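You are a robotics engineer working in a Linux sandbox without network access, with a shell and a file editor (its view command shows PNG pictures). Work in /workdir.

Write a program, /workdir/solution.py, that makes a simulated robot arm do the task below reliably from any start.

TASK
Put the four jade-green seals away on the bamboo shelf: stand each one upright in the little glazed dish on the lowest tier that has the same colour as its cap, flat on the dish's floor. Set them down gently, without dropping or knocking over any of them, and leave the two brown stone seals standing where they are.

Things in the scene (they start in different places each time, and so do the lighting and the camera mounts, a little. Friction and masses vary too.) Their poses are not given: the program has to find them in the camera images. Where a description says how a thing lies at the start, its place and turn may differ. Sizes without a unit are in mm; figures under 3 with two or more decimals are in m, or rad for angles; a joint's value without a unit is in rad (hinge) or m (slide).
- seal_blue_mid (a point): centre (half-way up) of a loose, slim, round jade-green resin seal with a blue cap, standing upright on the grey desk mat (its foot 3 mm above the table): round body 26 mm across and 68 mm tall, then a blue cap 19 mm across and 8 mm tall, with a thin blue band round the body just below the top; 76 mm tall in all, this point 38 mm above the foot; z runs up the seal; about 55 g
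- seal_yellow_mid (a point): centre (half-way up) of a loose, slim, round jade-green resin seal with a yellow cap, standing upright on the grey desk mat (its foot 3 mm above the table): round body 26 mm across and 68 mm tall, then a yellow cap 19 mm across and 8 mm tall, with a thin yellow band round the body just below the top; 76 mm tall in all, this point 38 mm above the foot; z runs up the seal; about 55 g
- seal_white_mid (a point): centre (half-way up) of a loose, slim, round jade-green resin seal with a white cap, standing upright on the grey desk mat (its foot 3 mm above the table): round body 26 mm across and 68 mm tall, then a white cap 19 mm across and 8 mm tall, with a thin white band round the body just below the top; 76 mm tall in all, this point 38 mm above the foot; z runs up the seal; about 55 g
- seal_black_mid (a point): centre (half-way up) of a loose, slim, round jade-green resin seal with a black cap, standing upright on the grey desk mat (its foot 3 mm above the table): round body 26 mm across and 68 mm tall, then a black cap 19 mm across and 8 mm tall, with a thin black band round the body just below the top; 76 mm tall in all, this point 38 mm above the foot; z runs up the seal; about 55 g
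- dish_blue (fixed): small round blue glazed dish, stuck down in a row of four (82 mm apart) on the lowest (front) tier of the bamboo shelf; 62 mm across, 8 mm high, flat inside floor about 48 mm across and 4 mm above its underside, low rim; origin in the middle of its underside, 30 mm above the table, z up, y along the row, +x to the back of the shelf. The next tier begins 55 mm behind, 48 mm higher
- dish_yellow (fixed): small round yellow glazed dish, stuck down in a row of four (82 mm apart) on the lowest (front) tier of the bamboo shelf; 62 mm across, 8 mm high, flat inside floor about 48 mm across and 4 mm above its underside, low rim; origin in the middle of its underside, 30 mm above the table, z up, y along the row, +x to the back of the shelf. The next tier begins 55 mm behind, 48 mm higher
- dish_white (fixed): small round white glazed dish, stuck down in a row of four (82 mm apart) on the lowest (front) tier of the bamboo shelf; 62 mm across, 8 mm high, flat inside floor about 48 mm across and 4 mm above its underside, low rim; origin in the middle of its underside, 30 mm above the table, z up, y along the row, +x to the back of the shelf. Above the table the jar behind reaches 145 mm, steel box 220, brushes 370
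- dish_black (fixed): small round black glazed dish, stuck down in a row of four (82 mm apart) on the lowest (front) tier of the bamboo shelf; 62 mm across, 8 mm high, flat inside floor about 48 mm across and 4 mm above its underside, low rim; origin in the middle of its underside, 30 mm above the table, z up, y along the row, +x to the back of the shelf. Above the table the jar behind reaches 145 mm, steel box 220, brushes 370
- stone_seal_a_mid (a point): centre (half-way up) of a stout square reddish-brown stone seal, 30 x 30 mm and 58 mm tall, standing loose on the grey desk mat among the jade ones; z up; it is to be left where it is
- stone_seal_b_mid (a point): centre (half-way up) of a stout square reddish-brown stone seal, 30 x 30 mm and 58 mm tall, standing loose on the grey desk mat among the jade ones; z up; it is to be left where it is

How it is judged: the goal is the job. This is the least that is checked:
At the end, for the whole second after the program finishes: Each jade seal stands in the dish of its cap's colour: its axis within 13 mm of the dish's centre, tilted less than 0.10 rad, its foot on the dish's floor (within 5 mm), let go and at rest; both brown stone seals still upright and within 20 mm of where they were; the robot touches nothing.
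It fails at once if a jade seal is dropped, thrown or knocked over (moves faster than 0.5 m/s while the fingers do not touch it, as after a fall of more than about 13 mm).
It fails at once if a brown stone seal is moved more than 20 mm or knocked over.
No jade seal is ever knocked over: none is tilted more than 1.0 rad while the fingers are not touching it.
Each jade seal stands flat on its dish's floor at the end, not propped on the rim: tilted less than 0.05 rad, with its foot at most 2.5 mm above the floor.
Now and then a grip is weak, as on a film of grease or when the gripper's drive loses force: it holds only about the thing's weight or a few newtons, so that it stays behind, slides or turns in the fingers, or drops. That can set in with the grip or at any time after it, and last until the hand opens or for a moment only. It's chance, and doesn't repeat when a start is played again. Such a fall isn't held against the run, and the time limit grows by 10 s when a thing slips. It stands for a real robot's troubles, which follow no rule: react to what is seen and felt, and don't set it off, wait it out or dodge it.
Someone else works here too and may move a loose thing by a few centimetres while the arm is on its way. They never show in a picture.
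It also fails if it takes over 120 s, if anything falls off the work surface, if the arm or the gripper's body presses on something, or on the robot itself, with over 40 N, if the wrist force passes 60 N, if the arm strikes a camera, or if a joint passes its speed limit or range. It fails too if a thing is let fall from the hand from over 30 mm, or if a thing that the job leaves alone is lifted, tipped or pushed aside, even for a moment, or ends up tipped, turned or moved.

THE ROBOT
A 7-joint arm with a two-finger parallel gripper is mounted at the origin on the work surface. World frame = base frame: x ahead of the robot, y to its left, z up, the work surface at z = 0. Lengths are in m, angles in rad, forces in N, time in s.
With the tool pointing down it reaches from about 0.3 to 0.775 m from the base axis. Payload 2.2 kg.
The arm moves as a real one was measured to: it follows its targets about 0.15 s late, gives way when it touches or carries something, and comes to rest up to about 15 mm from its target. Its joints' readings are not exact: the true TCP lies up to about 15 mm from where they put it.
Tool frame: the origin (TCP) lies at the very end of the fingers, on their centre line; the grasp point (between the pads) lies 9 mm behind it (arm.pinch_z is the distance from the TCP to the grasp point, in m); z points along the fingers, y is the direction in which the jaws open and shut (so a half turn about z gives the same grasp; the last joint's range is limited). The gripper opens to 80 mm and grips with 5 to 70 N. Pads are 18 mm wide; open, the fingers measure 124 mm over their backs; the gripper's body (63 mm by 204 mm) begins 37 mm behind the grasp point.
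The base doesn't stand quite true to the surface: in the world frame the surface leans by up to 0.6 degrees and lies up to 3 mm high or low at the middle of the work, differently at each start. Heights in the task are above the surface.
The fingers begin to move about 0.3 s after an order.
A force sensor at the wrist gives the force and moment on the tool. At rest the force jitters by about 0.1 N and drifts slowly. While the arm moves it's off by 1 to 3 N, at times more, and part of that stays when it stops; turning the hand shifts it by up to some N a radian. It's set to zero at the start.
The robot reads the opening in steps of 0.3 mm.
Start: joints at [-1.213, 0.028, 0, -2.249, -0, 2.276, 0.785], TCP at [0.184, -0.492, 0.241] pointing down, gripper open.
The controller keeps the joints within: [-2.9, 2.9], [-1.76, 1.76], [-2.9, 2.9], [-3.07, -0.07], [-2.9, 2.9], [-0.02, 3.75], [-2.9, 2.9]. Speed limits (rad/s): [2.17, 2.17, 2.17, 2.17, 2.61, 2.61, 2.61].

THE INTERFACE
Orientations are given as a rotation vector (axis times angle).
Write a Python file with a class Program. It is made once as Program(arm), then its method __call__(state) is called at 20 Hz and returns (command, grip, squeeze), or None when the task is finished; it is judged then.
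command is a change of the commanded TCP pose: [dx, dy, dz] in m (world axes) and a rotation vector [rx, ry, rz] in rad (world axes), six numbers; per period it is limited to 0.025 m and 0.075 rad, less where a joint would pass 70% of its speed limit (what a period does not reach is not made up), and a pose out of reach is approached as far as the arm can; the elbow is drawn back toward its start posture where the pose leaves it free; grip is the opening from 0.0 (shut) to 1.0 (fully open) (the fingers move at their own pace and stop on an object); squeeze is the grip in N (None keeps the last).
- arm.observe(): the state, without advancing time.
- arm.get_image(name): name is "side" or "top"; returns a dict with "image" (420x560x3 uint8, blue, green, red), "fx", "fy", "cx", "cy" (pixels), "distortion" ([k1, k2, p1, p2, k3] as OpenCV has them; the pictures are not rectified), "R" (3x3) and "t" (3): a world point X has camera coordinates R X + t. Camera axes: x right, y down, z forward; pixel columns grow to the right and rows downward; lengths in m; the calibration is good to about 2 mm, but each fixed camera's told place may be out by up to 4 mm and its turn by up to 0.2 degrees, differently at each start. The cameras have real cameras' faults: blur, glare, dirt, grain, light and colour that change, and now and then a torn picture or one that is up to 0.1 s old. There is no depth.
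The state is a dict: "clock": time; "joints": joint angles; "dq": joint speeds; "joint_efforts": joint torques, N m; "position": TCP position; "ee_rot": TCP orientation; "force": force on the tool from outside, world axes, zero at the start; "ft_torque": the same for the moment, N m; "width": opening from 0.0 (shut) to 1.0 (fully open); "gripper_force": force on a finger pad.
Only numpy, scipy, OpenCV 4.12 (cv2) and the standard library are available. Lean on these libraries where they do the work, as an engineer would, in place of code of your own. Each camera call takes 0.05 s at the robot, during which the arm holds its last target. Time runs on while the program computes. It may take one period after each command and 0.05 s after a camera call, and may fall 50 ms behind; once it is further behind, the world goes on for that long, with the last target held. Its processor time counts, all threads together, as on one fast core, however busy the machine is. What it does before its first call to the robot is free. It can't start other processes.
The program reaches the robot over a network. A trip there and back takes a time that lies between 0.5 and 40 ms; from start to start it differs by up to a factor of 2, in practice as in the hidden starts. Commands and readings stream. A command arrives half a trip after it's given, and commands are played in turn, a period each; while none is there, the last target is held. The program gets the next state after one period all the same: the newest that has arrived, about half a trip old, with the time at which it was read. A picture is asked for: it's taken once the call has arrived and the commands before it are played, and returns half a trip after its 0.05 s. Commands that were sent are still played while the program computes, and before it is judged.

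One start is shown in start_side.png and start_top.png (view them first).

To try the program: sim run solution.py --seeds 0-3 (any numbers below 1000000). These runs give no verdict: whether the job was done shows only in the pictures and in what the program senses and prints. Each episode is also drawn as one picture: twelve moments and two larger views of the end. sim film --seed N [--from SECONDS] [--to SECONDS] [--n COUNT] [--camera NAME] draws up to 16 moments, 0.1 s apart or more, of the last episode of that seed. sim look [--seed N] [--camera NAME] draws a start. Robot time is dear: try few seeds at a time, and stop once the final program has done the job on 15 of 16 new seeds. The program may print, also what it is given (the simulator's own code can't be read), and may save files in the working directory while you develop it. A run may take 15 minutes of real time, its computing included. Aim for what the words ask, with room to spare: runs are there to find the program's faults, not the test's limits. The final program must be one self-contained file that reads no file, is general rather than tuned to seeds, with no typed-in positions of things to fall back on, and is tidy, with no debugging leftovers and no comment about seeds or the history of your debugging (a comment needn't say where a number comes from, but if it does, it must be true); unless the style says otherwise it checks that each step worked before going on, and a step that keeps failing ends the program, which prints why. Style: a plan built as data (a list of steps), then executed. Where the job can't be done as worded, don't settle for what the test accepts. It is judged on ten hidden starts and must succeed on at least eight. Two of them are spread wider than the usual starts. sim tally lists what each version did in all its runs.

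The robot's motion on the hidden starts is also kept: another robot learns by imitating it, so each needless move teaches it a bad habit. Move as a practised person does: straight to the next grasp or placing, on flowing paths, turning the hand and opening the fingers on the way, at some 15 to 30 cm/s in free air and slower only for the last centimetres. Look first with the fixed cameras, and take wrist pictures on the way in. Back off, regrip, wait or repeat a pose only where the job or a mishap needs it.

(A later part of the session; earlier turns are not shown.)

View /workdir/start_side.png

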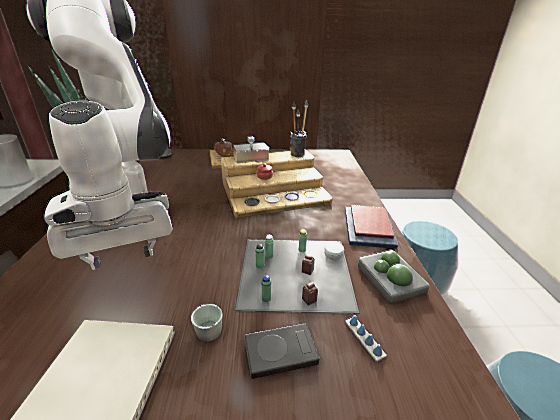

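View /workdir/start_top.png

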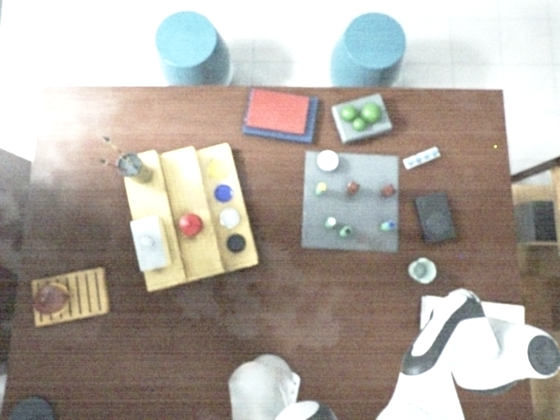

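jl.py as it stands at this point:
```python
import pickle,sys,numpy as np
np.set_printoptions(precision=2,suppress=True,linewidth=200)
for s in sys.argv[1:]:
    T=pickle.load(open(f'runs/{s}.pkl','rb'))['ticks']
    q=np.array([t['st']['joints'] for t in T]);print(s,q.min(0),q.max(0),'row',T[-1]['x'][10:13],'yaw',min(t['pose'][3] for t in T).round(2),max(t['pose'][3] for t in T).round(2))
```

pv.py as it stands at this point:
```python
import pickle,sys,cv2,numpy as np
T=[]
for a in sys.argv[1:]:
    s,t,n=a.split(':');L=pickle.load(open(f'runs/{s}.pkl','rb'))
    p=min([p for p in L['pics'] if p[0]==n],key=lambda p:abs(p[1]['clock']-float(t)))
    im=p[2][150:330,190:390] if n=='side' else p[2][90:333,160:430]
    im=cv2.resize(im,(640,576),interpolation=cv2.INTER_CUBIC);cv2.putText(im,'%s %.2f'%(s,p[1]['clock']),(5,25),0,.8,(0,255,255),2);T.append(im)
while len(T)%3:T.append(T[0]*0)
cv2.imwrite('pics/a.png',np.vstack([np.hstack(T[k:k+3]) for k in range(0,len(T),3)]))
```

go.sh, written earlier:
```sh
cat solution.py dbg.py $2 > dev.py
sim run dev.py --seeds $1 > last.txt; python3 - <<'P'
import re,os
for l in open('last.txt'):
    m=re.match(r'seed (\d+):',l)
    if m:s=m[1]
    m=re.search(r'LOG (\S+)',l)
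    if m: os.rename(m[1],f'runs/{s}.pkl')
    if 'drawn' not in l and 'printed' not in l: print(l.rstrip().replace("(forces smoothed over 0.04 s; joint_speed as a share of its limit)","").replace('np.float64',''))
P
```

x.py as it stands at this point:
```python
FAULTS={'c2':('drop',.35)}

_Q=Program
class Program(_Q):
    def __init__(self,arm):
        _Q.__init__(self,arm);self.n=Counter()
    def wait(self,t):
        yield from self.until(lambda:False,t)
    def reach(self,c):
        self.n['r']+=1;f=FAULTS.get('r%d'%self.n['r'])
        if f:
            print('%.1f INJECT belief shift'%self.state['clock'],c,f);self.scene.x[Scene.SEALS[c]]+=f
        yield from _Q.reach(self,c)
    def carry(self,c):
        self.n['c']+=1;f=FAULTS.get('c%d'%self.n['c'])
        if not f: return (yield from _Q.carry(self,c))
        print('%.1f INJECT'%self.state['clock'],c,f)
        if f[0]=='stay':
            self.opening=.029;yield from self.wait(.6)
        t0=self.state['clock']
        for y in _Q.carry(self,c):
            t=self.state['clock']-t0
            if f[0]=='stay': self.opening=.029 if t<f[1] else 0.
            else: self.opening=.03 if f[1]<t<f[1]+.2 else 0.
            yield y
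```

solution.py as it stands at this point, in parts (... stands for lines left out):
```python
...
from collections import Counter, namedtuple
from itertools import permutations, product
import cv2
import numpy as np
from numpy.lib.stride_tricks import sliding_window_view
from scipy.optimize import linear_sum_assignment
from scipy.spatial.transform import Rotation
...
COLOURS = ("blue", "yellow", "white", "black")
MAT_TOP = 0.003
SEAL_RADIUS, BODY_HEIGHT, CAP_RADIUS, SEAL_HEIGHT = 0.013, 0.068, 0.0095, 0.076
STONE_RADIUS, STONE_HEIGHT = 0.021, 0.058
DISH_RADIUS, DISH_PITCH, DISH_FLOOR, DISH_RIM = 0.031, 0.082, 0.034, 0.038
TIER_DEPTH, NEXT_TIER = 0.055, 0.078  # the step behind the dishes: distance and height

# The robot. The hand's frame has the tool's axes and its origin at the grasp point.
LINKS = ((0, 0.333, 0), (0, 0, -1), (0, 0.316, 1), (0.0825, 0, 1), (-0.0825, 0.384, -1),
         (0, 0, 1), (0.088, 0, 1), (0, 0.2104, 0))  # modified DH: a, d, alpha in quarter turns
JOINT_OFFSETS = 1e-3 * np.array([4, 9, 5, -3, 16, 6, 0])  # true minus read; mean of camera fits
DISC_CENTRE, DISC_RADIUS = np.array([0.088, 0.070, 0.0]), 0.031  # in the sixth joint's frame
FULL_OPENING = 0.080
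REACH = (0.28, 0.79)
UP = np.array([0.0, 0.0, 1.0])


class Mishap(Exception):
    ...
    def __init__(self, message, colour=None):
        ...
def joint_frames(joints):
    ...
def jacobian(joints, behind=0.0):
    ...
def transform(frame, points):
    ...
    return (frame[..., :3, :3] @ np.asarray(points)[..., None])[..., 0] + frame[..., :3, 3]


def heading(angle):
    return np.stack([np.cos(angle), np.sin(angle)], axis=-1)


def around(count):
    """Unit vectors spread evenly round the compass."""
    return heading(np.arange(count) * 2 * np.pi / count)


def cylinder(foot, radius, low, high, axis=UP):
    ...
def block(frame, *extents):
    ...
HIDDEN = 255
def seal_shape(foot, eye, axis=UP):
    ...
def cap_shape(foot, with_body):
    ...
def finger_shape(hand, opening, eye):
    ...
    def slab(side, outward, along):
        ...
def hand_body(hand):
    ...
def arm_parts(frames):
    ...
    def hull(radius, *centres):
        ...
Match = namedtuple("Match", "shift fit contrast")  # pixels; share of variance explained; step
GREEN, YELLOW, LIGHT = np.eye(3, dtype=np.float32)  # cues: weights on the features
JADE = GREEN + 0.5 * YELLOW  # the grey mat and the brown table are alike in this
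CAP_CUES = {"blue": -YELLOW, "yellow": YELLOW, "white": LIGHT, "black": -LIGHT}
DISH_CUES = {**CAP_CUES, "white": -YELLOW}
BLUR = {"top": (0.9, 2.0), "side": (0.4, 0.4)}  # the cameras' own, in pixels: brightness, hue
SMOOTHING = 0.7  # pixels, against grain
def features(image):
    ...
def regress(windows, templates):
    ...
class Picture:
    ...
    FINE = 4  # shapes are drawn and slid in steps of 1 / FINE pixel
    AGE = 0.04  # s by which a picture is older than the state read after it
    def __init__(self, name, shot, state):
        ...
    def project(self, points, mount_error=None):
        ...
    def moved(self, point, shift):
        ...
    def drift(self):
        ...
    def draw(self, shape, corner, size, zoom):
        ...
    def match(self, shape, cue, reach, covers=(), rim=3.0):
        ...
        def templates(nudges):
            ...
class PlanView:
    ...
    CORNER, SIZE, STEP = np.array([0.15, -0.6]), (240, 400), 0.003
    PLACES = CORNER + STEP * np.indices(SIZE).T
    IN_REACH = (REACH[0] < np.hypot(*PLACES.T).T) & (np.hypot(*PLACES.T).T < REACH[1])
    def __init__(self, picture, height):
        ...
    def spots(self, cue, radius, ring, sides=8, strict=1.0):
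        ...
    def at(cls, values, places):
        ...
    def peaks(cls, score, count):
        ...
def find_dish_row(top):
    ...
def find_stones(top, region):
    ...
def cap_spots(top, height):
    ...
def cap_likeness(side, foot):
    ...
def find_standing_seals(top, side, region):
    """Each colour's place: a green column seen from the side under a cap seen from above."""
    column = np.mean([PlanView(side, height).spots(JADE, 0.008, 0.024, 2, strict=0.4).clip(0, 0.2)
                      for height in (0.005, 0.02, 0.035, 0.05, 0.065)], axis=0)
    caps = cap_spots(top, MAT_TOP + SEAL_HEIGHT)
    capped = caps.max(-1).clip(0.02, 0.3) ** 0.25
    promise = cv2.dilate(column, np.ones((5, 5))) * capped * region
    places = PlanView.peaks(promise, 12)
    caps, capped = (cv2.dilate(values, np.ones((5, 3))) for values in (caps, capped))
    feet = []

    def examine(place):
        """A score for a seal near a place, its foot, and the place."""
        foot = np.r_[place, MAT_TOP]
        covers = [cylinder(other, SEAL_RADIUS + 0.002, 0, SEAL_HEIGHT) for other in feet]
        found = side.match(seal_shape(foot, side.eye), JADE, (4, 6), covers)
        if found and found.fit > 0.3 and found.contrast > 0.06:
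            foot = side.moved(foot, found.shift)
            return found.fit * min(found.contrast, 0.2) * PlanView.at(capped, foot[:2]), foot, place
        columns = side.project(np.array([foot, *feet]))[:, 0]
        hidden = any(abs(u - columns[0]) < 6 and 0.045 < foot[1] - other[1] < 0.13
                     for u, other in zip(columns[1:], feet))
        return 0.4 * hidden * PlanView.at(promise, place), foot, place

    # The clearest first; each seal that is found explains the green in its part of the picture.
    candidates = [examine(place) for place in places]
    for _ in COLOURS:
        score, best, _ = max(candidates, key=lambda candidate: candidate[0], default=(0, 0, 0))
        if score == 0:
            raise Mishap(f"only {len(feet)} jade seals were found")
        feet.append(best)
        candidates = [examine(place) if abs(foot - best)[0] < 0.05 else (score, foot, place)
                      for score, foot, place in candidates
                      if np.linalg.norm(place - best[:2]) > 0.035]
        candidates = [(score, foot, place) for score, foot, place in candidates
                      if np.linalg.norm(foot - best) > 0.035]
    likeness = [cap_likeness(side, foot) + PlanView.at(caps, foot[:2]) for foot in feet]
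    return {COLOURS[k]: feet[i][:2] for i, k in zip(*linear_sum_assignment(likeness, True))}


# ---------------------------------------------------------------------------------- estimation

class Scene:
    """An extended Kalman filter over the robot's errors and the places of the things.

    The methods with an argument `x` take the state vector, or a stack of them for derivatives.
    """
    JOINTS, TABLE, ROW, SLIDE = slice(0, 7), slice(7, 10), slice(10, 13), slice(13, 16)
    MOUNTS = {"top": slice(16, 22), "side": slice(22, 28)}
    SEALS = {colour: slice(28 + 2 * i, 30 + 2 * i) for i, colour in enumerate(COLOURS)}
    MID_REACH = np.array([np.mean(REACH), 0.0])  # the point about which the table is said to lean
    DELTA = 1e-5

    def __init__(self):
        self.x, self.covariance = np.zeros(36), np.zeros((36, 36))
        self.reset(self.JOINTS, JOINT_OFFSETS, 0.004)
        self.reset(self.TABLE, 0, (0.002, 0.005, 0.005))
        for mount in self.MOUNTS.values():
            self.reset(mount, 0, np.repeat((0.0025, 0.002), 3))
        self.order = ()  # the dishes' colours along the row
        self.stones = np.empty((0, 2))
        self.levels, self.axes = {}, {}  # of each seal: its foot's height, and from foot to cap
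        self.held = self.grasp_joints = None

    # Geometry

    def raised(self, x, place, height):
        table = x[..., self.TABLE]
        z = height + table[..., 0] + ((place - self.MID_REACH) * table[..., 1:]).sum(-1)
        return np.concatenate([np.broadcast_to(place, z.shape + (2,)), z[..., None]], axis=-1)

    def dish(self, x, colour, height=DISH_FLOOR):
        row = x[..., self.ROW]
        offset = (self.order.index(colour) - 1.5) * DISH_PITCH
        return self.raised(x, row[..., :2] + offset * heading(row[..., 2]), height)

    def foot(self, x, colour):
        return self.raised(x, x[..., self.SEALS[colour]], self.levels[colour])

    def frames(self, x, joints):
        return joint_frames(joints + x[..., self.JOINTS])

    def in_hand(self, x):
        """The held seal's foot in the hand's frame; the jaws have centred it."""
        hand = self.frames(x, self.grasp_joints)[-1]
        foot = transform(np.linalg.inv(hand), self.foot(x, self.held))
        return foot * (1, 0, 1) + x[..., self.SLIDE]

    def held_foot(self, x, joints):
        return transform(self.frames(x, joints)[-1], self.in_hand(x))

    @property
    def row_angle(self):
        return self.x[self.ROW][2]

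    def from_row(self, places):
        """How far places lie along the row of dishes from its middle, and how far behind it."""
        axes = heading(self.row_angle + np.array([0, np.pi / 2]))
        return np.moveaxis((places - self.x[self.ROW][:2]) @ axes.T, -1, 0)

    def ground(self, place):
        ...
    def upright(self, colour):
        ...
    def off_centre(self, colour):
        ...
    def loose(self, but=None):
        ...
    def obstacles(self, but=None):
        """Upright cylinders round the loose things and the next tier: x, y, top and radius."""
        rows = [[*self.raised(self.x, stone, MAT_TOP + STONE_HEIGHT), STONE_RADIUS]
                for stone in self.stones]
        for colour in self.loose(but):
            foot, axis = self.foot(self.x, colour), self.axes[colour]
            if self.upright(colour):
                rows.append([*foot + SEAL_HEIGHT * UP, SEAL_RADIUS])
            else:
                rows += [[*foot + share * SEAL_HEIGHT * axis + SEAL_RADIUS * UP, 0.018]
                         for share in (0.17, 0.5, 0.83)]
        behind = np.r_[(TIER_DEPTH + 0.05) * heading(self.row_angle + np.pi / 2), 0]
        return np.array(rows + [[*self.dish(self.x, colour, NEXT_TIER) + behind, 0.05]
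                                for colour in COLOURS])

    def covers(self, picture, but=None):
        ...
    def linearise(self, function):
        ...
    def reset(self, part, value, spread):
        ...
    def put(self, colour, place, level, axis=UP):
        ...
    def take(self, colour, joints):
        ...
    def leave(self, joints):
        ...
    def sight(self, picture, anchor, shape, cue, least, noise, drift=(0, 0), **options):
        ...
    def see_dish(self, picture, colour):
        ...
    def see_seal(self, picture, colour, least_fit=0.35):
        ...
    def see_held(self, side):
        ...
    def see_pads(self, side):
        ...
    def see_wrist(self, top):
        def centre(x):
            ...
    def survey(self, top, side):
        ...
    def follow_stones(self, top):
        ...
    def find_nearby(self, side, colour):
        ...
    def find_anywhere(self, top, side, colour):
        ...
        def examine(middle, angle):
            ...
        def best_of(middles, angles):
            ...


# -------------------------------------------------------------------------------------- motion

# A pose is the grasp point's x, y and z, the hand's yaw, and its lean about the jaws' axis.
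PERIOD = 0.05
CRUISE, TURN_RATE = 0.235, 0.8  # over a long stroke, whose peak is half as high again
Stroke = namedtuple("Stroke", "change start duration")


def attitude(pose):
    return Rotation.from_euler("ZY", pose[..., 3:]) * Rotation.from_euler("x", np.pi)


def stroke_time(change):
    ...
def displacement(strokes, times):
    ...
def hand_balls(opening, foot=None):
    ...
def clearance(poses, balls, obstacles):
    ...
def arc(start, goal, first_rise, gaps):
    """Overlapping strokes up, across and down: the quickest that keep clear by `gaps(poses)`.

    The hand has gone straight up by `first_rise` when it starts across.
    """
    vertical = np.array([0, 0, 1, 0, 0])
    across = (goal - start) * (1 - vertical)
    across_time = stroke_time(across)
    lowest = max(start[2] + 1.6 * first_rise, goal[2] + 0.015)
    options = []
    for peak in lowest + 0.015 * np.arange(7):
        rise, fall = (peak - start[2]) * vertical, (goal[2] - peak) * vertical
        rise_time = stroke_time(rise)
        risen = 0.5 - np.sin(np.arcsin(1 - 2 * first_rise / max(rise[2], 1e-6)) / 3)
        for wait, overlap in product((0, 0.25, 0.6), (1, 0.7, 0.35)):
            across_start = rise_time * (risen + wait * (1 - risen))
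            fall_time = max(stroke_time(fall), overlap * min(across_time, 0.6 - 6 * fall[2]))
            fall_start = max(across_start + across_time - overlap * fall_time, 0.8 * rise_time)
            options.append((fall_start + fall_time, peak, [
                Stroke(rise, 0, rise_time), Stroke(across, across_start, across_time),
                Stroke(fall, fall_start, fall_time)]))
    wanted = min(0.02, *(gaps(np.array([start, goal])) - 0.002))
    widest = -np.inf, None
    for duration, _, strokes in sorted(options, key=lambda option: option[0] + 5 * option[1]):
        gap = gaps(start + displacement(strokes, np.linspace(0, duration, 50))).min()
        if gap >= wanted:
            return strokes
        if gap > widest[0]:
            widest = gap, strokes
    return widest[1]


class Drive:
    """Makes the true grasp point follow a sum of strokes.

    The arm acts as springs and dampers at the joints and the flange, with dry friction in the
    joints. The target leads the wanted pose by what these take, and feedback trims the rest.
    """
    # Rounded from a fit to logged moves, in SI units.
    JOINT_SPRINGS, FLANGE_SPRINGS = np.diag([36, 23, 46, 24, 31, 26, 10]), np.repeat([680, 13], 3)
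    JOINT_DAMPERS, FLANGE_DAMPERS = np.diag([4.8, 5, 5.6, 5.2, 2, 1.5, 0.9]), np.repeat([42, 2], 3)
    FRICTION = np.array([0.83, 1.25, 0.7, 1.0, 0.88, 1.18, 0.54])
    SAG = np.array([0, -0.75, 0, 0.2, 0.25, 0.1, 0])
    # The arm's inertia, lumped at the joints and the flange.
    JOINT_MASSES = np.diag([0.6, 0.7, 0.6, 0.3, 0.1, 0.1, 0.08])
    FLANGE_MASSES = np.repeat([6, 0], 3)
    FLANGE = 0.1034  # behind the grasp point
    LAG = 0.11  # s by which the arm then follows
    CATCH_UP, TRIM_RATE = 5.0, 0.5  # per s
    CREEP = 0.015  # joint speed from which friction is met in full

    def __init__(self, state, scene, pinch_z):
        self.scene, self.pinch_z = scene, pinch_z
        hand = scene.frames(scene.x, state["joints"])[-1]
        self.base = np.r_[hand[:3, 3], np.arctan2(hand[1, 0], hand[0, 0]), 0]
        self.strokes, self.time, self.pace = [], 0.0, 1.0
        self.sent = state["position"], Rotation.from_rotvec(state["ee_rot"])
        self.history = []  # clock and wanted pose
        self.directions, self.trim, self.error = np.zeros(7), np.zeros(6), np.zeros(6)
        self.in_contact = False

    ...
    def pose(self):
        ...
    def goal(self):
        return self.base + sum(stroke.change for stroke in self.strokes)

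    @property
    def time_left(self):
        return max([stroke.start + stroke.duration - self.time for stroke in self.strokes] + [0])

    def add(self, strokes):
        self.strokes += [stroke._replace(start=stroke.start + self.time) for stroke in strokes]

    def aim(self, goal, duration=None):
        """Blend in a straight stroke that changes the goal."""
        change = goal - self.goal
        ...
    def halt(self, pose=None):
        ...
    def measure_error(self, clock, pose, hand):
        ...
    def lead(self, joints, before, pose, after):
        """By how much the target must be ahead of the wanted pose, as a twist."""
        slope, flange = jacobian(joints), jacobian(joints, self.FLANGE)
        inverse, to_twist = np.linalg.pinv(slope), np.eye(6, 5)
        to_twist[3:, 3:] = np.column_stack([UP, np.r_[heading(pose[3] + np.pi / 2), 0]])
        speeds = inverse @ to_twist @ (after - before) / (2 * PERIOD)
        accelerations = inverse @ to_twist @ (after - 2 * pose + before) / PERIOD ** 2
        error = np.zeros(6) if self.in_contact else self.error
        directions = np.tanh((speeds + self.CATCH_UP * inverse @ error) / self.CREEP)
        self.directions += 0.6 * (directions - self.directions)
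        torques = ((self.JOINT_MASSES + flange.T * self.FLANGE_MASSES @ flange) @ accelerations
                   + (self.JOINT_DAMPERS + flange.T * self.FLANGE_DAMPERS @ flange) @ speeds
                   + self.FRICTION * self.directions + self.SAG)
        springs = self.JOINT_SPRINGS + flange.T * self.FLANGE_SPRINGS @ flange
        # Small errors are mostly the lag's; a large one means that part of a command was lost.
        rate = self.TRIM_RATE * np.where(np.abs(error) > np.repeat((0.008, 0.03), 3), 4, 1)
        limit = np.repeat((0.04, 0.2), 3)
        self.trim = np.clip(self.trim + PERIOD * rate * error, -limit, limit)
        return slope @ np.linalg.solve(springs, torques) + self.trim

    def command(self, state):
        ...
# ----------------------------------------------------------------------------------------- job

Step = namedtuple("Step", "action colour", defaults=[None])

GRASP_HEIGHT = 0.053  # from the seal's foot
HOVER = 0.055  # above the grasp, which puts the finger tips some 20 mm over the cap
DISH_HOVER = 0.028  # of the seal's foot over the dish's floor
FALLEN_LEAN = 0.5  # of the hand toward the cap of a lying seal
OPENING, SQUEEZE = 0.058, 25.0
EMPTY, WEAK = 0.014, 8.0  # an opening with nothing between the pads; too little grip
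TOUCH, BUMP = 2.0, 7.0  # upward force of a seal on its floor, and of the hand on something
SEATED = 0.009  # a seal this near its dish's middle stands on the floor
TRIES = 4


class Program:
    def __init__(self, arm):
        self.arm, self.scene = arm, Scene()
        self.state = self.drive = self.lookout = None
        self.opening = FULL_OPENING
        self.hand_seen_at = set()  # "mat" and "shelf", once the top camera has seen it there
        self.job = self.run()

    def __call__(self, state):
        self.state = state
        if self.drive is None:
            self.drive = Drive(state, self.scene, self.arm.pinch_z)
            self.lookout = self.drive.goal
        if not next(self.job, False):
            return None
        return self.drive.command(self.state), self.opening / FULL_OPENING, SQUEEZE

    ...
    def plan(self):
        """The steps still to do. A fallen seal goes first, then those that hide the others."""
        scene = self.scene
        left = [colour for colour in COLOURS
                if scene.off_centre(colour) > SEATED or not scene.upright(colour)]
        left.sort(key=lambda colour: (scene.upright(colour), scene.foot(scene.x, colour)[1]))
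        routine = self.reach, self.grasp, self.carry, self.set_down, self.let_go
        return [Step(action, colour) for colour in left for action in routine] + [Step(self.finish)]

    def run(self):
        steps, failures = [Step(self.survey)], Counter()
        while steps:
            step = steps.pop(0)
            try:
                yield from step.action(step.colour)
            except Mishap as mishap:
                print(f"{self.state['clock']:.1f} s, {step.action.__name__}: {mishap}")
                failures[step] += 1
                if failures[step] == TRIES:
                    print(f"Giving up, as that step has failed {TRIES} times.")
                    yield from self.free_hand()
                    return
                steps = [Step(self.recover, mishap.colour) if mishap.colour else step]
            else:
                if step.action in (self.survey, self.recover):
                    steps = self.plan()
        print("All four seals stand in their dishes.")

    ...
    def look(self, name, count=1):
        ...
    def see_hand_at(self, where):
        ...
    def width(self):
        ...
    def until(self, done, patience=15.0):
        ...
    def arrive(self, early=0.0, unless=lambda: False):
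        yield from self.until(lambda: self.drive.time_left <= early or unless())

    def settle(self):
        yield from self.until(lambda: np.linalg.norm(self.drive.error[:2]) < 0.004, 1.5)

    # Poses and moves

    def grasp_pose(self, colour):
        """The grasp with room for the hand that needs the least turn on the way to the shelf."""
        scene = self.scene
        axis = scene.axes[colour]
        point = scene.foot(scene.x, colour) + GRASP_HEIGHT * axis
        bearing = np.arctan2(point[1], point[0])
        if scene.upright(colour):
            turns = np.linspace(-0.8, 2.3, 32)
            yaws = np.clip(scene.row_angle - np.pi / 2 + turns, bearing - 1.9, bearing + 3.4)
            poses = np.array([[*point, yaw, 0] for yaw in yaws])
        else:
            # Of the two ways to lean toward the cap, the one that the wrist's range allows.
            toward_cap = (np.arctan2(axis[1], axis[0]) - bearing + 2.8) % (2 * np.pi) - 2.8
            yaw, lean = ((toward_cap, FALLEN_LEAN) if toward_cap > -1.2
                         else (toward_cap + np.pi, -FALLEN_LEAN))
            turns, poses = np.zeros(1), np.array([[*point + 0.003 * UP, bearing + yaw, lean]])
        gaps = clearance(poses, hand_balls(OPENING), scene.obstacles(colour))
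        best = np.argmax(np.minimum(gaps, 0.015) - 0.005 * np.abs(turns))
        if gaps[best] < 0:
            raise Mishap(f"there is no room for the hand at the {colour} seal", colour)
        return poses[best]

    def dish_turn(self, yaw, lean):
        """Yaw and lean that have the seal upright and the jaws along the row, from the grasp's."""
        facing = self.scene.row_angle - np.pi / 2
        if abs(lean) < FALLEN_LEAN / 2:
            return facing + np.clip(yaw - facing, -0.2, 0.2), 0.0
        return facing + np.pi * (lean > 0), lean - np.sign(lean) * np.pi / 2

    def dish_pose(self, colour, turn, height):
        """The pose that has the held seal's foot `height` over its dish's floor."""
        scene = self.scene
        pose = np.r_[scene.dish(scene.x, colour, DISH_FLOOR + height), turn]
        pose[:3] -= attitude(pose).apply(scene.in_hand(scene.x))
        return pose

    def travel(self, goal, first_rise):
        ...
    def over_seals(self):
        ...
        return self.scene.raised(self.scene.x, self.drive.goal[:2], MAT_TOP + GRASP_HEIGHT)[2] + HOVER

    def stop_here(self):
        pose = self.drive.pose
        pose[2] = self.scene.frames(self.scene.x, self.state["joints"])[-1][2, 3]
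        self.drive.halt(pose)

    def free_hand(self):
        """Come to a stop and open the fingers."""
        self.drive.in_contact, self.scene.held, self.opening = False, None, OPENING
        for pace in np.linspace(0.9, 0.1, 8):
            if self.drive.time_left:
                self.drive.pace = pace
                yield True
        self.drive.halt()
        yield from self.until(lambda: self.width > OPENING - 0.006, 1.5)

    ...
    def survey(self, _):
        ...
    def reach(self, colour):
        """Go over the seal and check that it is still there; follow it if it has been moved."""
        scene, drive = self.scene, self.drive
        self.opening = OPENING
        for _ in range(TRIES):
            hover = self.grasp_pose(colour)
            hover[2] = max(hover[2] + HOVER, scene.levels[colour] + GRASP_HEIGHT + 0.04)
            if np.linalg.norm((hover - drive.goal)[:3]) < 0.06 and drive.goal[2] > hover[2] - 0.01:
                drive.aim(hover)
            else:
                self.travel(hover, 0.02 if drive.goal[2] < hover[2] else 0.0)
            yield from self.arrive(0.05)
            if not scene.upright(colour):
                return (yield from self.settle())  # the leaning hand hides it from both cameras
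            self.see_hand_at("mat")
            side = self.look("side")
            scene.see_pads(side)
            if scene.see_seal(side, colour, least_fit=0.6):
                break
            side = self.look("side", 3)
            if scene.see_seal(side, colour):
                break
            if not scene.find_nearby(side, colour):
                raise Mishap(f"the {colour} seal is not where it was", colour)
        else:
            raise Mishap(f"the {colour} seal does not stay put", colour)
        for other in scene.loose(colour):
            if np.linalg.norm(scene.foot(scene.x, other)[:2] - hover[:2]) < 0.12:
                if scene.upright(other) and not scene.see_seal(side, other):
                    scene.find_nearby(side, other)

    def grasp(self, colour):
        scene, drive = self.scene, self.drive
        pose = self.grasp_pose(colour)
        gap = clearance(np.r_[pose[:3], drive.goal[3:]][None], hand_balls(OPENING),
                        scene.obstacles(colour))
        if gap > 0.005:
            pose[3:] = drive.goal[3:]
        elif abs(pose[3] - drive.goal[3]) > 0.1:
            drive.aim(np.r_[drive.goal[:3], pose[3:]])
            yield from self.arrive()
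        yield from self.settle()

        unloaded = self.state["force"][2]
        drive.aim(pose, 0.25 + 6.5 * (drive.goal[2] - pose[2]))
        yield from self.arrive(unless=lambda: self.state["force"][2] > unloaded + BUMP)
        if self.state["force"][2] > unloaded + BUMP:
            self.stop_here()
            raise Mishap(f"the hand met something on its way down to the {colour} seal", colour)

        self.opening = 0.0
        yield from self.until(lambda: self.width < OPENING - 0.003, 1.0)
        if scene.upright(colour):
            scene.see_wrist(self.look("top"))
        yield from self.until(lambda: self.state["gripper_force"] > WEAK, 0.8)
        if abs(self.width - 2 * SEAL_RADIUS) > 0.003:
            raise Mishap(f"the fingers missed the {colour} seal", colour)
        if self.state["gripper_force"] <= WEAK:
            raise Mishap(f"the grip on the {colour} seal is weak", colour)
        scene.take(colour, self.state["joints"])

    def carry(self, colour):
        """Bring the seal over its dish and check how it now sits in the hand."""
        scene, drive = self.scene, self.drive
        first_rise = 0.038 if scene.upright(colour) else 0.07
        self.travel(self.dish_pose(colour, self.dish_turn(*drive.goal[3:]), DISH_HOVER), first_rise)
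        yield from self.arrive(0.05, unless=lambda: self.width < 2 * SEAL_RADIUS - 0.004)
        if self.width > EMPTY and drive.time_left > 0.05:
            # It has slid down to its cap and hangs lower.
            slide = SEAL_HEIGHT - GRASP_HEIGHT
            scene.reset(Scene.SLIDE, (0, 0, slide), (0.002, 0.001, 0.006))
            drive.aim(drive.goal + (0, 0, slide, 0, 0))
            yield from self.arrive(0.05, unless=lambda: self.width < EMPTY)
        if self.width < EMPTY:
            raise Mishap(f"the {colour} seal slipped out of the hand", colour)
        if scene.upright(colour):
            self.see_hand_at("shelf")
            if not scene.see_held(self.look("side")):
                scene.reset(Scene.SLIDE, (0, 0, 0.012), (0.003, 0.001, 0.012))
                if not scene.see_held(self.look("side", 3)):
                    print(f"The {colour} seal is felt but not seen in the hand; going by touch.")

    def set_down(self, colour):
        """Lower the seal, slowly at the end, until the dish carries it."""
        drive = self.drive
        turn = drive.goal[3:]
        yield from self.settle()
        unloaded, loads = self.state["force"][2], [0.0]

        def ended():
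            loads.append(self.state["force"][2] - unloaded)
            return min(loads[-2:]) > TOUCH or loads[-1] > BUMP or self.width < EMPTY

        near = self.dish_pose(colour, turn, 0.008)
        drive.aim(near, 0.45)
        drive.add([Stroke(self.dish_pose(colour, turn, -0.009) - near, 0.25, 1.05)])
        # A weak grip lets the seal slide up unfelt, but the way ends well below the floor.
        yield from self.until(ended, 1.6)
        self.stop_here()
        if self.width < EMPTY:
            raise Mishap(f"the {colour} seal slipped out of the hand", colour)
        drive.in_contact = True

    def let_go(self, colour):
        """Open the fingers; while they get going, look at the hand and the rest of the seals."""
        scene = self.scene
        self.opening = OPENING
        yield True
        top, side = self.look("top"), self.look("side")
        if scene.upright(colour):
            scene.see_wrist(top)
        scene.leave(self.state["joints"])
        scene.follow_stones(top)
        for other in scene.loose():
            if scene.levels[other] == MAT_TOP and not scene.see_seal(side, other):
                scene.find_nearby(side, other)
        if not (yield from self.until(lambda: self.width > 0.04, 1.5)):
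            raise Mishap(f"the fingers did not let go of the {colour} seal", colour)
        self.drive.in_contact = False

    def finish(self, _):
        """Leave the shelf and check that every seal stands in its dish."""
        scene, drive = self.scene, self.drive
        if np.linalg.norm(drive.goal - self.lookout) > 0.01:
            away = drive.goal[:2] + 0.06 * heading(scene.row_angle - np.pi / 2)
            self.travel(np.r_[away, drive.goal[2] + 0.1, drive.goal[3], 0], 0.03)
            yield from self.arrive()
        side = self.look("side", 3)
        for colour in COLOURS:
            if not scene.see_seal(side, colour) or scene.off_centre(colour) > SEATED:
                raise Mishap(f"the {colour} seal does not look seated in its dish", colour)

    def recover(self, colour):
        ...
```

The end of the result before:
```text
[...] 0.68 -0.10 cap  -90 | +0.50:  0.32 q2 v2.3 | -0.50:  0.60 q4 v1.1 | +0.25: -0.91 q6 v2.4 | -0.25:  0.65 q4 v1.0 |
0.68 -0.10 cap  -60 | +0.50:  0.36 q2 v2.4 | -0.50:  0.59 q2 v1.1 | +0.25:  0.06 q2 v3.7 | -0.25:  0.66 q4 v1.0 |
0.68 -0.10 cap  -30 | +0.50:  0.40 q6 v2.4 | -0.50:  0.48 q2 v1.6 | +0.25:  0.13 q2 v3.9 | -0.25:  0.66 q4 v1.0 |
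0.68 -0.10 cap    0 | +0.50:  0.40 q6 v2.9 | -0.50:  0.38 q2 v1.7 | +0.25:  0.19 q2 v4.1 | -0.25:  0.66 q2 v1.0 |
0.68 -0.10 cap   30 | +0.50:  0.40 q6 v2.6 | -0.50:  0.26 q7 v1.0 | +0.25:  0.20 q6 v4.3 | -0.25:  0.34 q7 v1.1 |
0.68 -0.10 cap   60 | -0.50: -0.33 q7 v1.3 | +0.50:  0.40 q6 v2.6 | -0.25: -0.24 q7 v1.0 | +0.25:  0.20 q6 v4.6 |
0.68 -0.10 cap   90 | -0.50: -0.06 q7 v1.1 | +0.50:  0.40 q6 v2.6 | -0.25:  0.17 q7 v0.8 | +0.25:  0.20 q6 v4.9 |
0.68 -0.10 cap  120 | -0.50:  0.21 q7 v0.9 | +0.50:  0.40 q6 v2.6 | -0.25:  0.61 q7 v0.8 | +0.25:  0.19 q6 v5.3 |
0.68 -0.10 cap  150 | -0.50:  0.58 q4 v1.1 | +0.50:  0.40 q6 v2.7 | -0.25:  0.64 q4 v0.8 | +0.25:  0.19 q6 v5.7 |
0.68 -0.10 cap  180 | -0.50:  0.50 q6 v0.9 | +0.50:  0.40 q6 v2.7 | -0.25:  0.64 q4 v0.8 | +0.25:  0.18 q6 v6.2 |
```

```bash
cd /workdir && cp solution.py old1.py && python3 - <<'E'
s=open('solution.py').read()
def rep(a,b):
    global s
    assert s.count(a)==1,(s.count(a),a)
    s=s.replace(a,b)
def between(a,b,new):
    global s
    i=s.index(a);j=s.index(b,i);s=s[:i]+new+s[j:]
rep('''DISC_CENTRE, DISC_RADIUS =''','''JOINT_LOWS = np.array([-2.9, -1.76, -2.9, -3.07, -2.9, -0.02, -2.9])
JOINT_HIGHS = np.array([2.9, 1.76, 2.9, -0.07, 2.9, 3.75, 2.9])
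DISC_CENTRE, DISC_RADIUS =''')
rep('''class Drive:
''','''def joint_ease(joints, posture, poses):
    """Rehearse a path, with the elbow drawn toward `posture`, and rate how it suits the joints.

    The rating is the least margin to a joint's limit, less a penalty for sudden swings.
    """
    path = np.vstack([np.linspace(start, end, int(stroke_time(end - start) / 0.1))
                      for start, end in zip(poses, poses[1:])])
    margin, swing = np.inf, 0.0
    for pose, rotation in zip(path, attitude(path).as_matrix()):
        hand, slope = joint_frames(joints)[-1], jacobian(joints)
        turn = Rotation.from_matrix(rotation @ hand[:3, :3].T).as_rotvec()
        pull = 0.08 * (posture - joints)
        step = pull + np.linalg.pinv(slope) @ (np.r_[pose[:3] - hand[:3, 3], turn] - slope @ pull)
        joints = joints + step
        margin = min(margin, *(joints - JOINT_LOWS), *(JOINT_HIGHS - joints))
        swing = max(swing, *np.abs(step))
    return margin - 0.5 * swing


class Drive:
''')
rep('''    CREEP = 0.015  # joint speed from which friction is met in full
''','''    CREEP = 0.015  # joint speed from which friction is met in full
    TOP_SPEED = 1.1  # of a joint; the strokes are played more slowly where it would be passed
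''')
rep('''self.strokes, self.time, self.pace = [], 0.0, 1.0''','''self.strokes, self.time, self.pace = [], 0.0, 1.0
        self.posture = state["joints"]''')
rep('''    def add(self, strokes):''','''    @property
    def astray(self):
        return np.linalg.norm(self.error[:3]) > 0.04 or np.linalg.norm(self.error[3:]) > 0.25

    def add(self, strokes):''')
rep('''        error = np.zeros(6) if self.in_contact''','''        haste = max(np.abs(speeds).max() / self.TOP_SPEED, 0.5)
        self.pace = min(1.0, self.pace + 0.05, self.pace / haste)
        error = np.zeros(6) if self.in_contact''')
rep('''        for pace in np.linspace(0.9, 0.1, 8):
            if self.drive.time_left:
                self.drive.pace = pace
''','''        for pace in self.drive.pace * np.linspace(0.9, 0.1, 8):
            if self.drive.time_left:
                self.drive.pace = pace
''')
rep('''FALLEN_LEAN = 0.5  # of the hand toward the cap of a lying seal
''','''FALLEN_LEANS = (0.55, 0.3)  # of the hand toward the cap of a lying seal
YAW_RANGE = (-1.9, 3.4)  # from the direction in which the arm points, for an upright hand
''')
rep('''TOUCH, BUMP = 2.0, 7.0  # upward force of a seal on its floor, and of the hand on something
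''','''TOUCH, BUMP = 2.0, 7.0  # upward force of a seal on its floor, and of the hand on something
BLOCKED = 30.0  # force on the hand at which the program ends
''')
rep('''        if not next(self.job, False):
''','''        if self.drive.astray or np.linalg.norm(state["force"]) > BLOCKED:
            print("Giving up, as the arm is blocked or does not follow its path.")
            return None
        if not next(self.job, False):
''')
between('    def grasp_pose(self','    def dish_pose(','''    def grasp_point(self, colour):
        scene = self.scene
        point = scene.foot(scene.x, colour) + GRASP_HEIGHT * scene.axes[colour]
        return point if scene.upright(colour) else point + 0.003 * UP

    def room(self, colour, poses):
        return clearance(poses, hand_balls(OPENING), self.scene.obstacles(colour))

    def standing_grasps(self, colour):
        """Poses and their merits: the less turn on the way to the shelf, the better."""
        point, turns = self.grasp_point(colour), np.linspace(-0.8, 2.3, 32)
        yaws = np.clip(self.scene.facing + turns, *(bearing(point) + YAW_RANGE))
        return np.array([[*point, yaw, 0] for yaw in yaws]), -0.005 * np.abs(turns)

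    def lying_grasps(self, colour):
        """Poses that lean toward the cap, and their merits: the ease of standing the seal up."""
        scene, drive = self.scene, self.drive
        point, lift = self.grasp_point(colour), np.array([0, 0, 0.1, 0, 0])
        poses, eases = [], []
        for lean, half_turns in product(FALLEN_LEANS, range(-2, 3)):
            yaw = bearing(scene.axes[colour]) + half_turns * np.pi
            if YAW_RANGE[0] < yaw - bearing(point) < YAW_RANGE[1] + 0.6:
                grasp = np.r_[point, yaw, lean * (-1) ** half_turns]
                place = np.r_[scene.dish(scene.x, colour, DISH_FLOOR + GRASP_HEIGHT),
                              self.dish_turn(colour, *grasp[3:])]
                path = drive.goal, grasp + lift, grasp, grasp + lift, place + lift, place
                ease = joint_ease(self.state["joints"], drive.posture, path)
                if ease > -0.15 and self.room(colour, place[None]) > 0:
                    poses.append(grasp)
                    eases.append(ease + 0.4 * lean)
        if not poses:
            raise Mishap(f"the arm cannot stand the {colour} seal up from where it lies", colour)
        return np.array(poses), 0.05 * np.array(eases)

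    def grasp_pose(self, colour):
        """The best grasp with room for the hand."""
        grasps = self.standing_grasps if self.scene.upright(colour) else self.lying_grasps
        poses, merits = grasps(colour)
        gaps = self.room(colour, poses)
        if gaps.max() <= 0:
            raise Mishap(f"there is no room for the hand at the {colour} seal", colour)
        return poses[np.argmax(np.where(gaps > 0, np.minimum(gaps, 0.015) + merits, -np.inf))]

    def dish_turn(self, colour, yaw, lean):
        """Yaw and lean that have the seal upright and the jaws along the row, from the grasp's."""
        scene = self.scene
        if not scene.upright(colour):
            return scene.facing + np.pi * (lean > 0), lean - np.sign(lean) * np.pi / 2
        least = bearing(scene.dish(scene.x, colour)) + YAW_RANGE[0]
        return max(least, np.clip(yaw, scene.facing - 0.2, scene.facing + 0.2)), 0.0

''')
rep('''def around(count):''','''def bearing(vector):
    return np.arctan2(vector[1], vector[0])


def around(count):''')
rep('np.arctan2(hand[1, 0], hand[0, 0])','bearing(hand[:3, 0])')
between('''    @property
    def row_angle''','''    def from_row''','''    @property
    def facing(self):
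        """The direction, as an angle, in which the shelf's front faces."""
        return self.x[self.ROW][2] - np.pi / 2

''')
rep('heading(self.row_angle + np.array([0, np.pi / 2]))','heading(self.facing + np.array([np.pi / 2, np.pi]))')
rep('(TIER_DEPTH + 0.05) * heading(self.row_angle + np.pi / 2)','-(TIER_DEPTH + 0.05) * heading(self.facing)')
rep('heading(scene.row_angle - np.pi / 2)','heading(scene.facing)')
between('''        pose = self.grasp_pose(colour)
        gap =''','''        yield from self.settle()

''','''        pose = np.r_[self.grasp_point(colour), drive.goal[3:]]
        if scene.upright(colour) and self.room(colour, pose[None]) < 0.005:
            pose = self.grasp_pose(colour)
            if abs(pose[3] - drive.goal[3]) > 0.1:
                drive.aim(np.r_[drive.goal[:3], pose[3:]])
                yield from self.arrive()
''')
rep('''        first_rise = 0.038 if scene.upright(colour) else 0.07
        self.travel(self.dish_pose(colour, self.dish_turn(*drive.goal[3:]), DISH_HOVER), first_rise)
''','''        hover = self.dish_pose(colour, self.dish_turn(colour, *drive.goal[3:]), DISH_HOVER)
        self.travel(hover, 0.038 if scene.upright(colour) else 0.07)
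''')
open('solution.py','w').write(s)
E
grep -n row_angle solution.py
(echo "FAULTS={'c2':('drop',.35)}"; cat inj.py) > x.py; sh go.sh 16 x.py; python3 jl.py 16
```

```text
seed 16: ran (22.27 s, 1.88 s of it while the program computed)
  peaks : {'wrist_N': 4.51, 'joint_speed': 0.31}
    12.5 INJECT yellow ('drop', 0.35)
    13.6 s, carry: the yellow seal slipped out of the hand
    17.8 s, reach: the arm cannot stand the yellow seal up from where it lies
    18.7 s, reach: the arm cannot stand the yellow seal up from where it lies
    19.6 s, reach: the arm cannot stand the yellow seal up from where it lies
    20.5 s, reach: the arm cannot stand the yellow seal up from where it lies
    Giving up, as that step has failed 4 times.
    LOG runs/r0.32595.pkl off mm {'white': (408.6), 'blue': (407.7), 'yellow': (559.2), 'black': (1.6)}
1 run
16 [-1.21 -0.29 -0.41 -2.68 -0.18  2.27  0.78] [ 0.33  0.62  0.34 -1.91  0.14  2.79  2.67] row [0.47 0.28 0.36] yaw -1.21 -1.21
```

```bash
cd /workdir && cat > ik3.py <<'E'
exec(open('solution.py').read())
import pickle,time
np.set_printoptions(precision=3,suppress=True,linewidth=200)
L=pickle.load(open('runs/16.pkl','rb'));p=L['pics'][-1]
P=Program(None);P.scene.__dict__.update(p[4]);P.state=p[1];P.drive=Drive(L['ticks'][0]['st'],P.scene,.009);S=P.scene
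print(S.foot(S.x,'yellow'),S.axes['yellow'],S.order)
oj=joint_ease
def joint_ease(j,q,path):
    r=oj(j,q,path);print('   ',path[2],path[-1],'%.2f'%r,P.room('yellow',path[-1][None]),P.room('yellow',path[2][None]));return r
FALLEN_LEANS=(.55,.4,.3,.2)
try:print(P.grasp_pose('yellow'))
except Mishap as e:print(e)
E
OMP_NUM_THREADS=1 python3 ik3.py; python3 pv.py 16:17:top 16:17:side
```

View /workdir/pics/a.png

```text
[ 0.395 -0.203  0.018] [-0.843  0.537  0.   ] ('blue', 'black', 'white', 'yellow')
    [ 0.35  -0.174  0.021 -0.567 -0.55 ] [ 0.583  0.324  0.088 -1.211  1.021] -3.00 [0.051] [0.08]
    [ 0.35  -0.174  0.021  2.574  0.55 ] [ 0.583  0.324  0.088  1.931 -1.021] -0.19 [0.051] [0.08]
    [ 0.35  -0.174  0.021 -0.567 -0.4  ] [ 0.583  0.324  0.088 -1.211  1.171] -8.84 [0.051] [0.074]
    [ 0.35  -0.174  0.021  2.574  0.4  ] [ 0.583  0.324  0.088  1.931 -1.171] -0.27 [0.051] [0.074]
    [ 0.35  -0.174  0.021 -0.567 -0.3  ] [ 0.583  0.324  0.088 -1.211  1.271] -4.12 [0.051] [0.07]
    [ 0.35  -0.174  0.021  2.574  0.3  ] [ 0.583  0.324  0.088  1.931 -1.271] -0.34 [0.051] [0.07]
    [ 0.35  -0.174  0.021 -0.567 -0.2  ] [ 0.583  0.324  0.088 -1.211  1.371] -0.13 [0.051] [0.067]
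    [ 0.35  -0.174  0.021  2.574  0.2  ] [ 0.583  0.324  0.088  1.931 -1.371] -0.10 [0.051] [0.067]
[ 0.35  -0.174  0.021  2.574  0.2  ]
```

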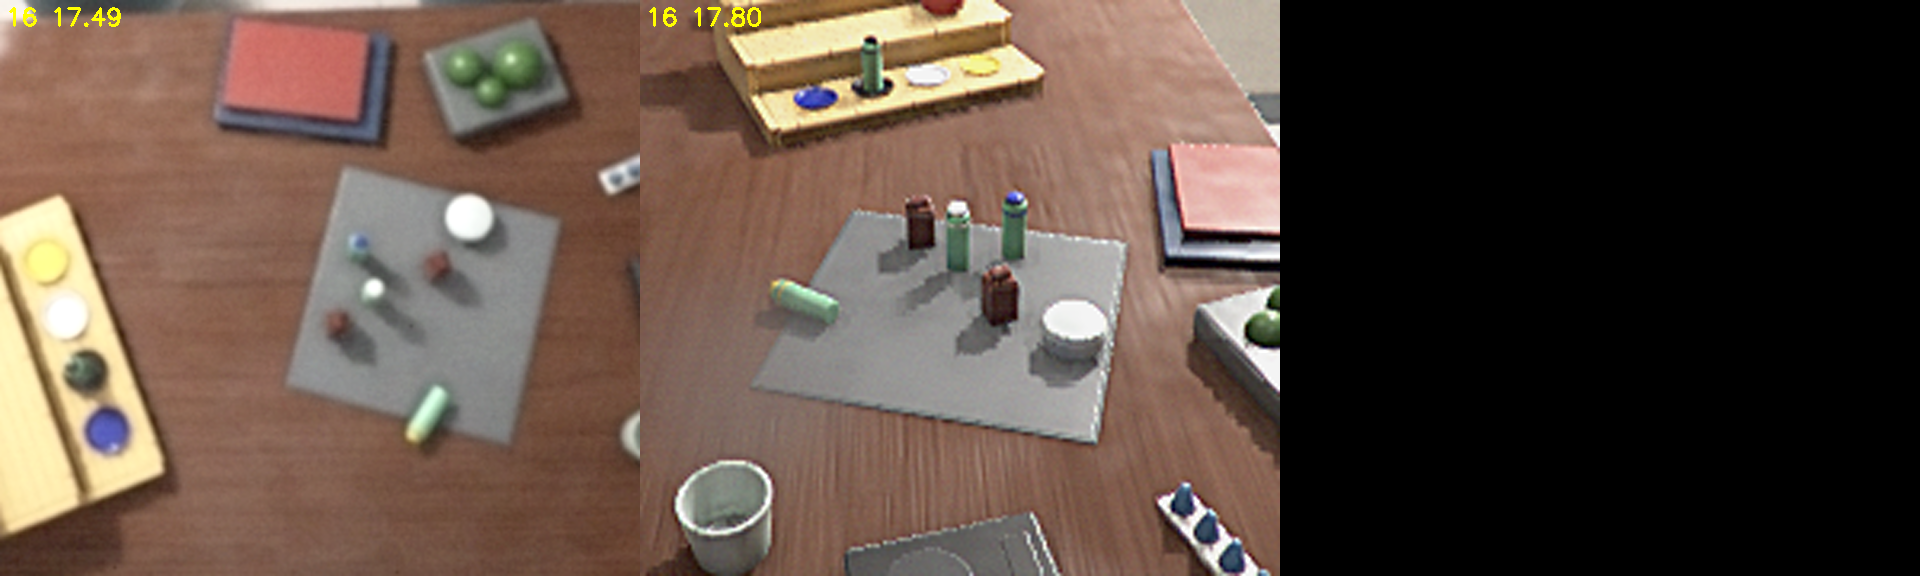

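```bash
cd /workdir && cat > ed.py <<'E'
s=open('solution.py').read()
def rep(a,b):
    global s
    assert s.count(a)==1,(s.count(a),a)
    s=s.replace(a,b)
def between(a,b,new):
    global s
    i=s.index(a);j=s.index(b,i);s=s[:i]+new+s[j:]
def save(): open('solution.py','w').write(s)
E
python3 - <<'E'
exec(open('ed.py').read())
between('JOINT_LOWS =','DISC_CENTRE','')
between('def joint_ease','class Drive','')
rep('''
        self.posture = state["joints"]''','')
between('FALLEN_LEANS =','OPENING, SQUEEZE','''FALLEN_LEAN = 0.55  # of the hand toward the cap of a lying seal
# From the direction in which the arm points: the yaws that the last joint allows, and where the
# cap of a lying seal must point for the wrist to lean toward it and then stand it up.
YAW_RANGE, CAP_RANGE = (-1.9, 3.4), (-2.1, 0.2)
''')
between('''        routine = self.reach''','''    def run(self)''','''        steps = []
        for colour in left:
            if not scene.upright(colour) and not self.lies_handily(colour):
                steps += [Step(action, colour) for action in (self.reach, self.grasp, self.re_lay)]
            steps += [Step(action, colour) for action in (
                self.reach, self.grasp, self.carry, self.set_down, self.let_go)]
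        return steps + [Step(self.finish)]

''')
between('    def grasp_point(self','    def dish_pose(','''    def grasp_point(self, colour):
        return self.scene.foot(self.scene.x, colour) + GRASP_HEIGHT * self.scene.axes[colour]

    def room(self, colour, poses):
        return clearance(np.atleast_2d(poses), hand_balls(OPENING), self.scene.obstacles(colour))

    def cap_angle(self, colour):
        """Where a lying seal's cap points, from the direction in which the arm points."""
        angle = bearing(self.scene.axes[colour]) - bearing(self.grasp_point(colour))
        return (angle + 1.5 * np.pi) % (2 * np.pi) - 1.5 * np.pi

    def lies_handily(self, colour):
        cap = self.cap_angle(colour)
        return (CAP_RANGE[0] < cap < CAP_RANGE[1]
                and self.room(colour, leaning_grasp(self.grasp_point(colour), cap)) > 0.004)

    def grasp_pose(self, colour):
        """The grasp with room for the hand that needs the least turn on the way to the shelf."""
        point = self.grasp_point(colour)
        if self.scene.upright(colour):
            turns = np.linspace(-0.8, 2.3, 32)
            yaws = np.clip(self.scene.facing + turns, *(bearing(point) + YAW_RANGE))
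        else:
            cap = self.cap_angle(colour)
            if self.lies_handily(colour):
                return leaning_grasp(point, cap)
            turns, yaws = 0, [bearing(point) + cap + np.pi * (cap < CAP_RANGE[1])]
        poses = np.array([[*point, yaw, 0] for yaw in yaws])
        gaps = self.room(colour, poses)
        best = np.argmax(np.minimum(gaps, 0.015) - 0.005 * np.abs(turns))
        if gaps[best] <= 0:
            raise Mishap(f"there is no room for the hand at the {colour} seal", colour)
        return poses[best]

    def dish_turn(self, colour, yaw):
        """Yaw and lean that have the seal upright and the jaws about along the row."""
        scene = self.scene
        if not scene.upright(colour):
            return scene.facing, np.pi / 2 - FALLEN_LEAN
        least = bearing(scene.dish(scene.x, colour)) + YAW_RANGE[0]
        return max(least, np.clip(yaw, scene.facing - 0.2, scene.facing + 0.2)), 0.0

''')
rep('''SEATED = 0.009  # a seal this near its dish's middle stands on the floor
TRIES = 4

''','''SEATED = 0.009  # a seal this near its dish's middle stands on the floor
TRIES = 4


def leaning_grasp(point, cap_angle):
    return np.r_[point, bearing(point) + cap_angle + np.pi, -FALLEN_LEAN]

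''')
rep('self.room(colour, pose[None])','self.room(colour, pose)')
rep('self.dish_turn(colour, *drive.goal[3:])','self.dish_turn(colour, drive.goal[3])')
between('    def set_down(self','    def let_go','''    def set_down(self, colour):
        yield from self.lower(colour, self.dish_pose(colour, self.drive.goal[3:], 0))

''')
rep('''    def free_hand(self):''','''    def lower(self, colour, pose):
        """Lower the held seal to about a pose, slowly at the end, until it is carried."""
        drive = self.drive
        yield from self.settle()
        unloaded, loads = self.state["force"][2], [0.0]

        def ended():
            loads.append(self.state["force"][2] - unloaded)
            return min(loads[-2:]) > TOUCH or loads[-1] > BUMP or self.width < EMPTY

        drive.aim(pose + 0.008 * VERTICAL, 0.45)
        drive.add([Stroke(-0.017 * VERTICAL, 0.25, 1.05)])
        # A weak grip lets the seal slide up unfelt, but the way ends well below the floor.
        yield from self.until(ended, 1.6)
        self.stop_here()
        if self.width < EMPTY:
            raise Mishap(f"the {colour} seal slipped out of the hand", colour)
        drive.in_contact = True

    def free_hand(self):''')
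rep('''    def finish(self, _):''','''    def re_lay(self, colour):
        """Move a lying seal to the free strip before the shelf and turn it so that it lies handily."""
        scene, drive = self.scene, self.drive
        options = [(scene.raised(scene.x, scene.dish(scene.x, dish)[:2]
                                 + distance * heading(scene.facing), MAT_TOP + SEAL_RADIUS), cap)
                   for dish, distance, cap in product(COLOURS, (0.13, 0.16), (-1.8, -1.0, -0.2))]
        gaps = self.room(colour, [leaning_grasp(*option) for option in options])
        if gaps.max() < 0.01:
            raise Mishap(f"there is no room to lay the {colour} seal down", colour)
        point, cap = options[gaps.clip(max=0.03).argmax()]
        turn = bearing(point) + cap - bearing(self.grasp_point(colour)) - self.cap_angle(colour)
        pose = np.r_[point, drive.goal[3] + turn, 0]
        self.travel(pose + DISH_HOVER * VERTICAL, 0.05)
        yield from self.arrive(unless=lambda: self.width < EMPTY)
        if self.width < EMPTY:
            raise Mishap(f"the {colour} seal slipped out of the hand", colour)
        yield from self.lower(colour, pose)
        scene.put(colour, scene.held_foot(scene.x, self.state["joints"])[:2],
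                  MAT_TOP + SEAL_RADIUS, np.r_[heading(bearing(point) + cap), 0])
        yield from self.free_hand()

    def finish(self, _):''')
rep('''Stroke = namedtuple''','''VERTICAL = np.array([0, 0, 1, 0, 0])
Stroke = namedtuple''')
rep('''    vertical = np.array([0, 0, 1, 0, 0])
''','')
s=s.replace('- vertical)','- VERTICAL)').replace('* vertical','* VERTICAL')
rep('drive.goal + (0, 0, slide, 0, 0)','drive.goal + slide * VERTICAL')
rep('''        first_rise''' if False else '''        hover = self.dish_pose(colour, self.dish_turn''','''        if not scene.upright(colour) and not self.lies_handily(colour):
            raise Mishap(f"the {colour} seal cannot be stood up from how it lies", colour)
        hover = self.dish_pose(colour, self.dish_turn''')
save()
E
sh go.sh 16 x.py; python3 jl.py 16
```

```text
seed 16: ran (62.58 s, 0.88 s of it while the program computed)
  peaks : {'wrist_N': 7.67, 'joint_speed': 0.62}
    12.6 INJECT yellow ('drop', 0.35)
    13.7 s, carry: the yellow seal slipped out of the hand
    28.6 s, grasp: the hand met something on its way down to the yellow seal
    All four seals stand in their dishes.
    LOG runs/r0.32595.pkl off mm {'white': (1.6), 'blue': (2.7), 'yellow': (4.6), 'black': (2.4)}
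1 run
16 [-1.28 -0.71 -0.41 -2.97 -0.26  1.77 -1.92] [ 0.48  0.84  0.35 -1.56  1.29  3.04  2.68] row [0.47 0.28 0.36] yaw -1.21 1.66
```

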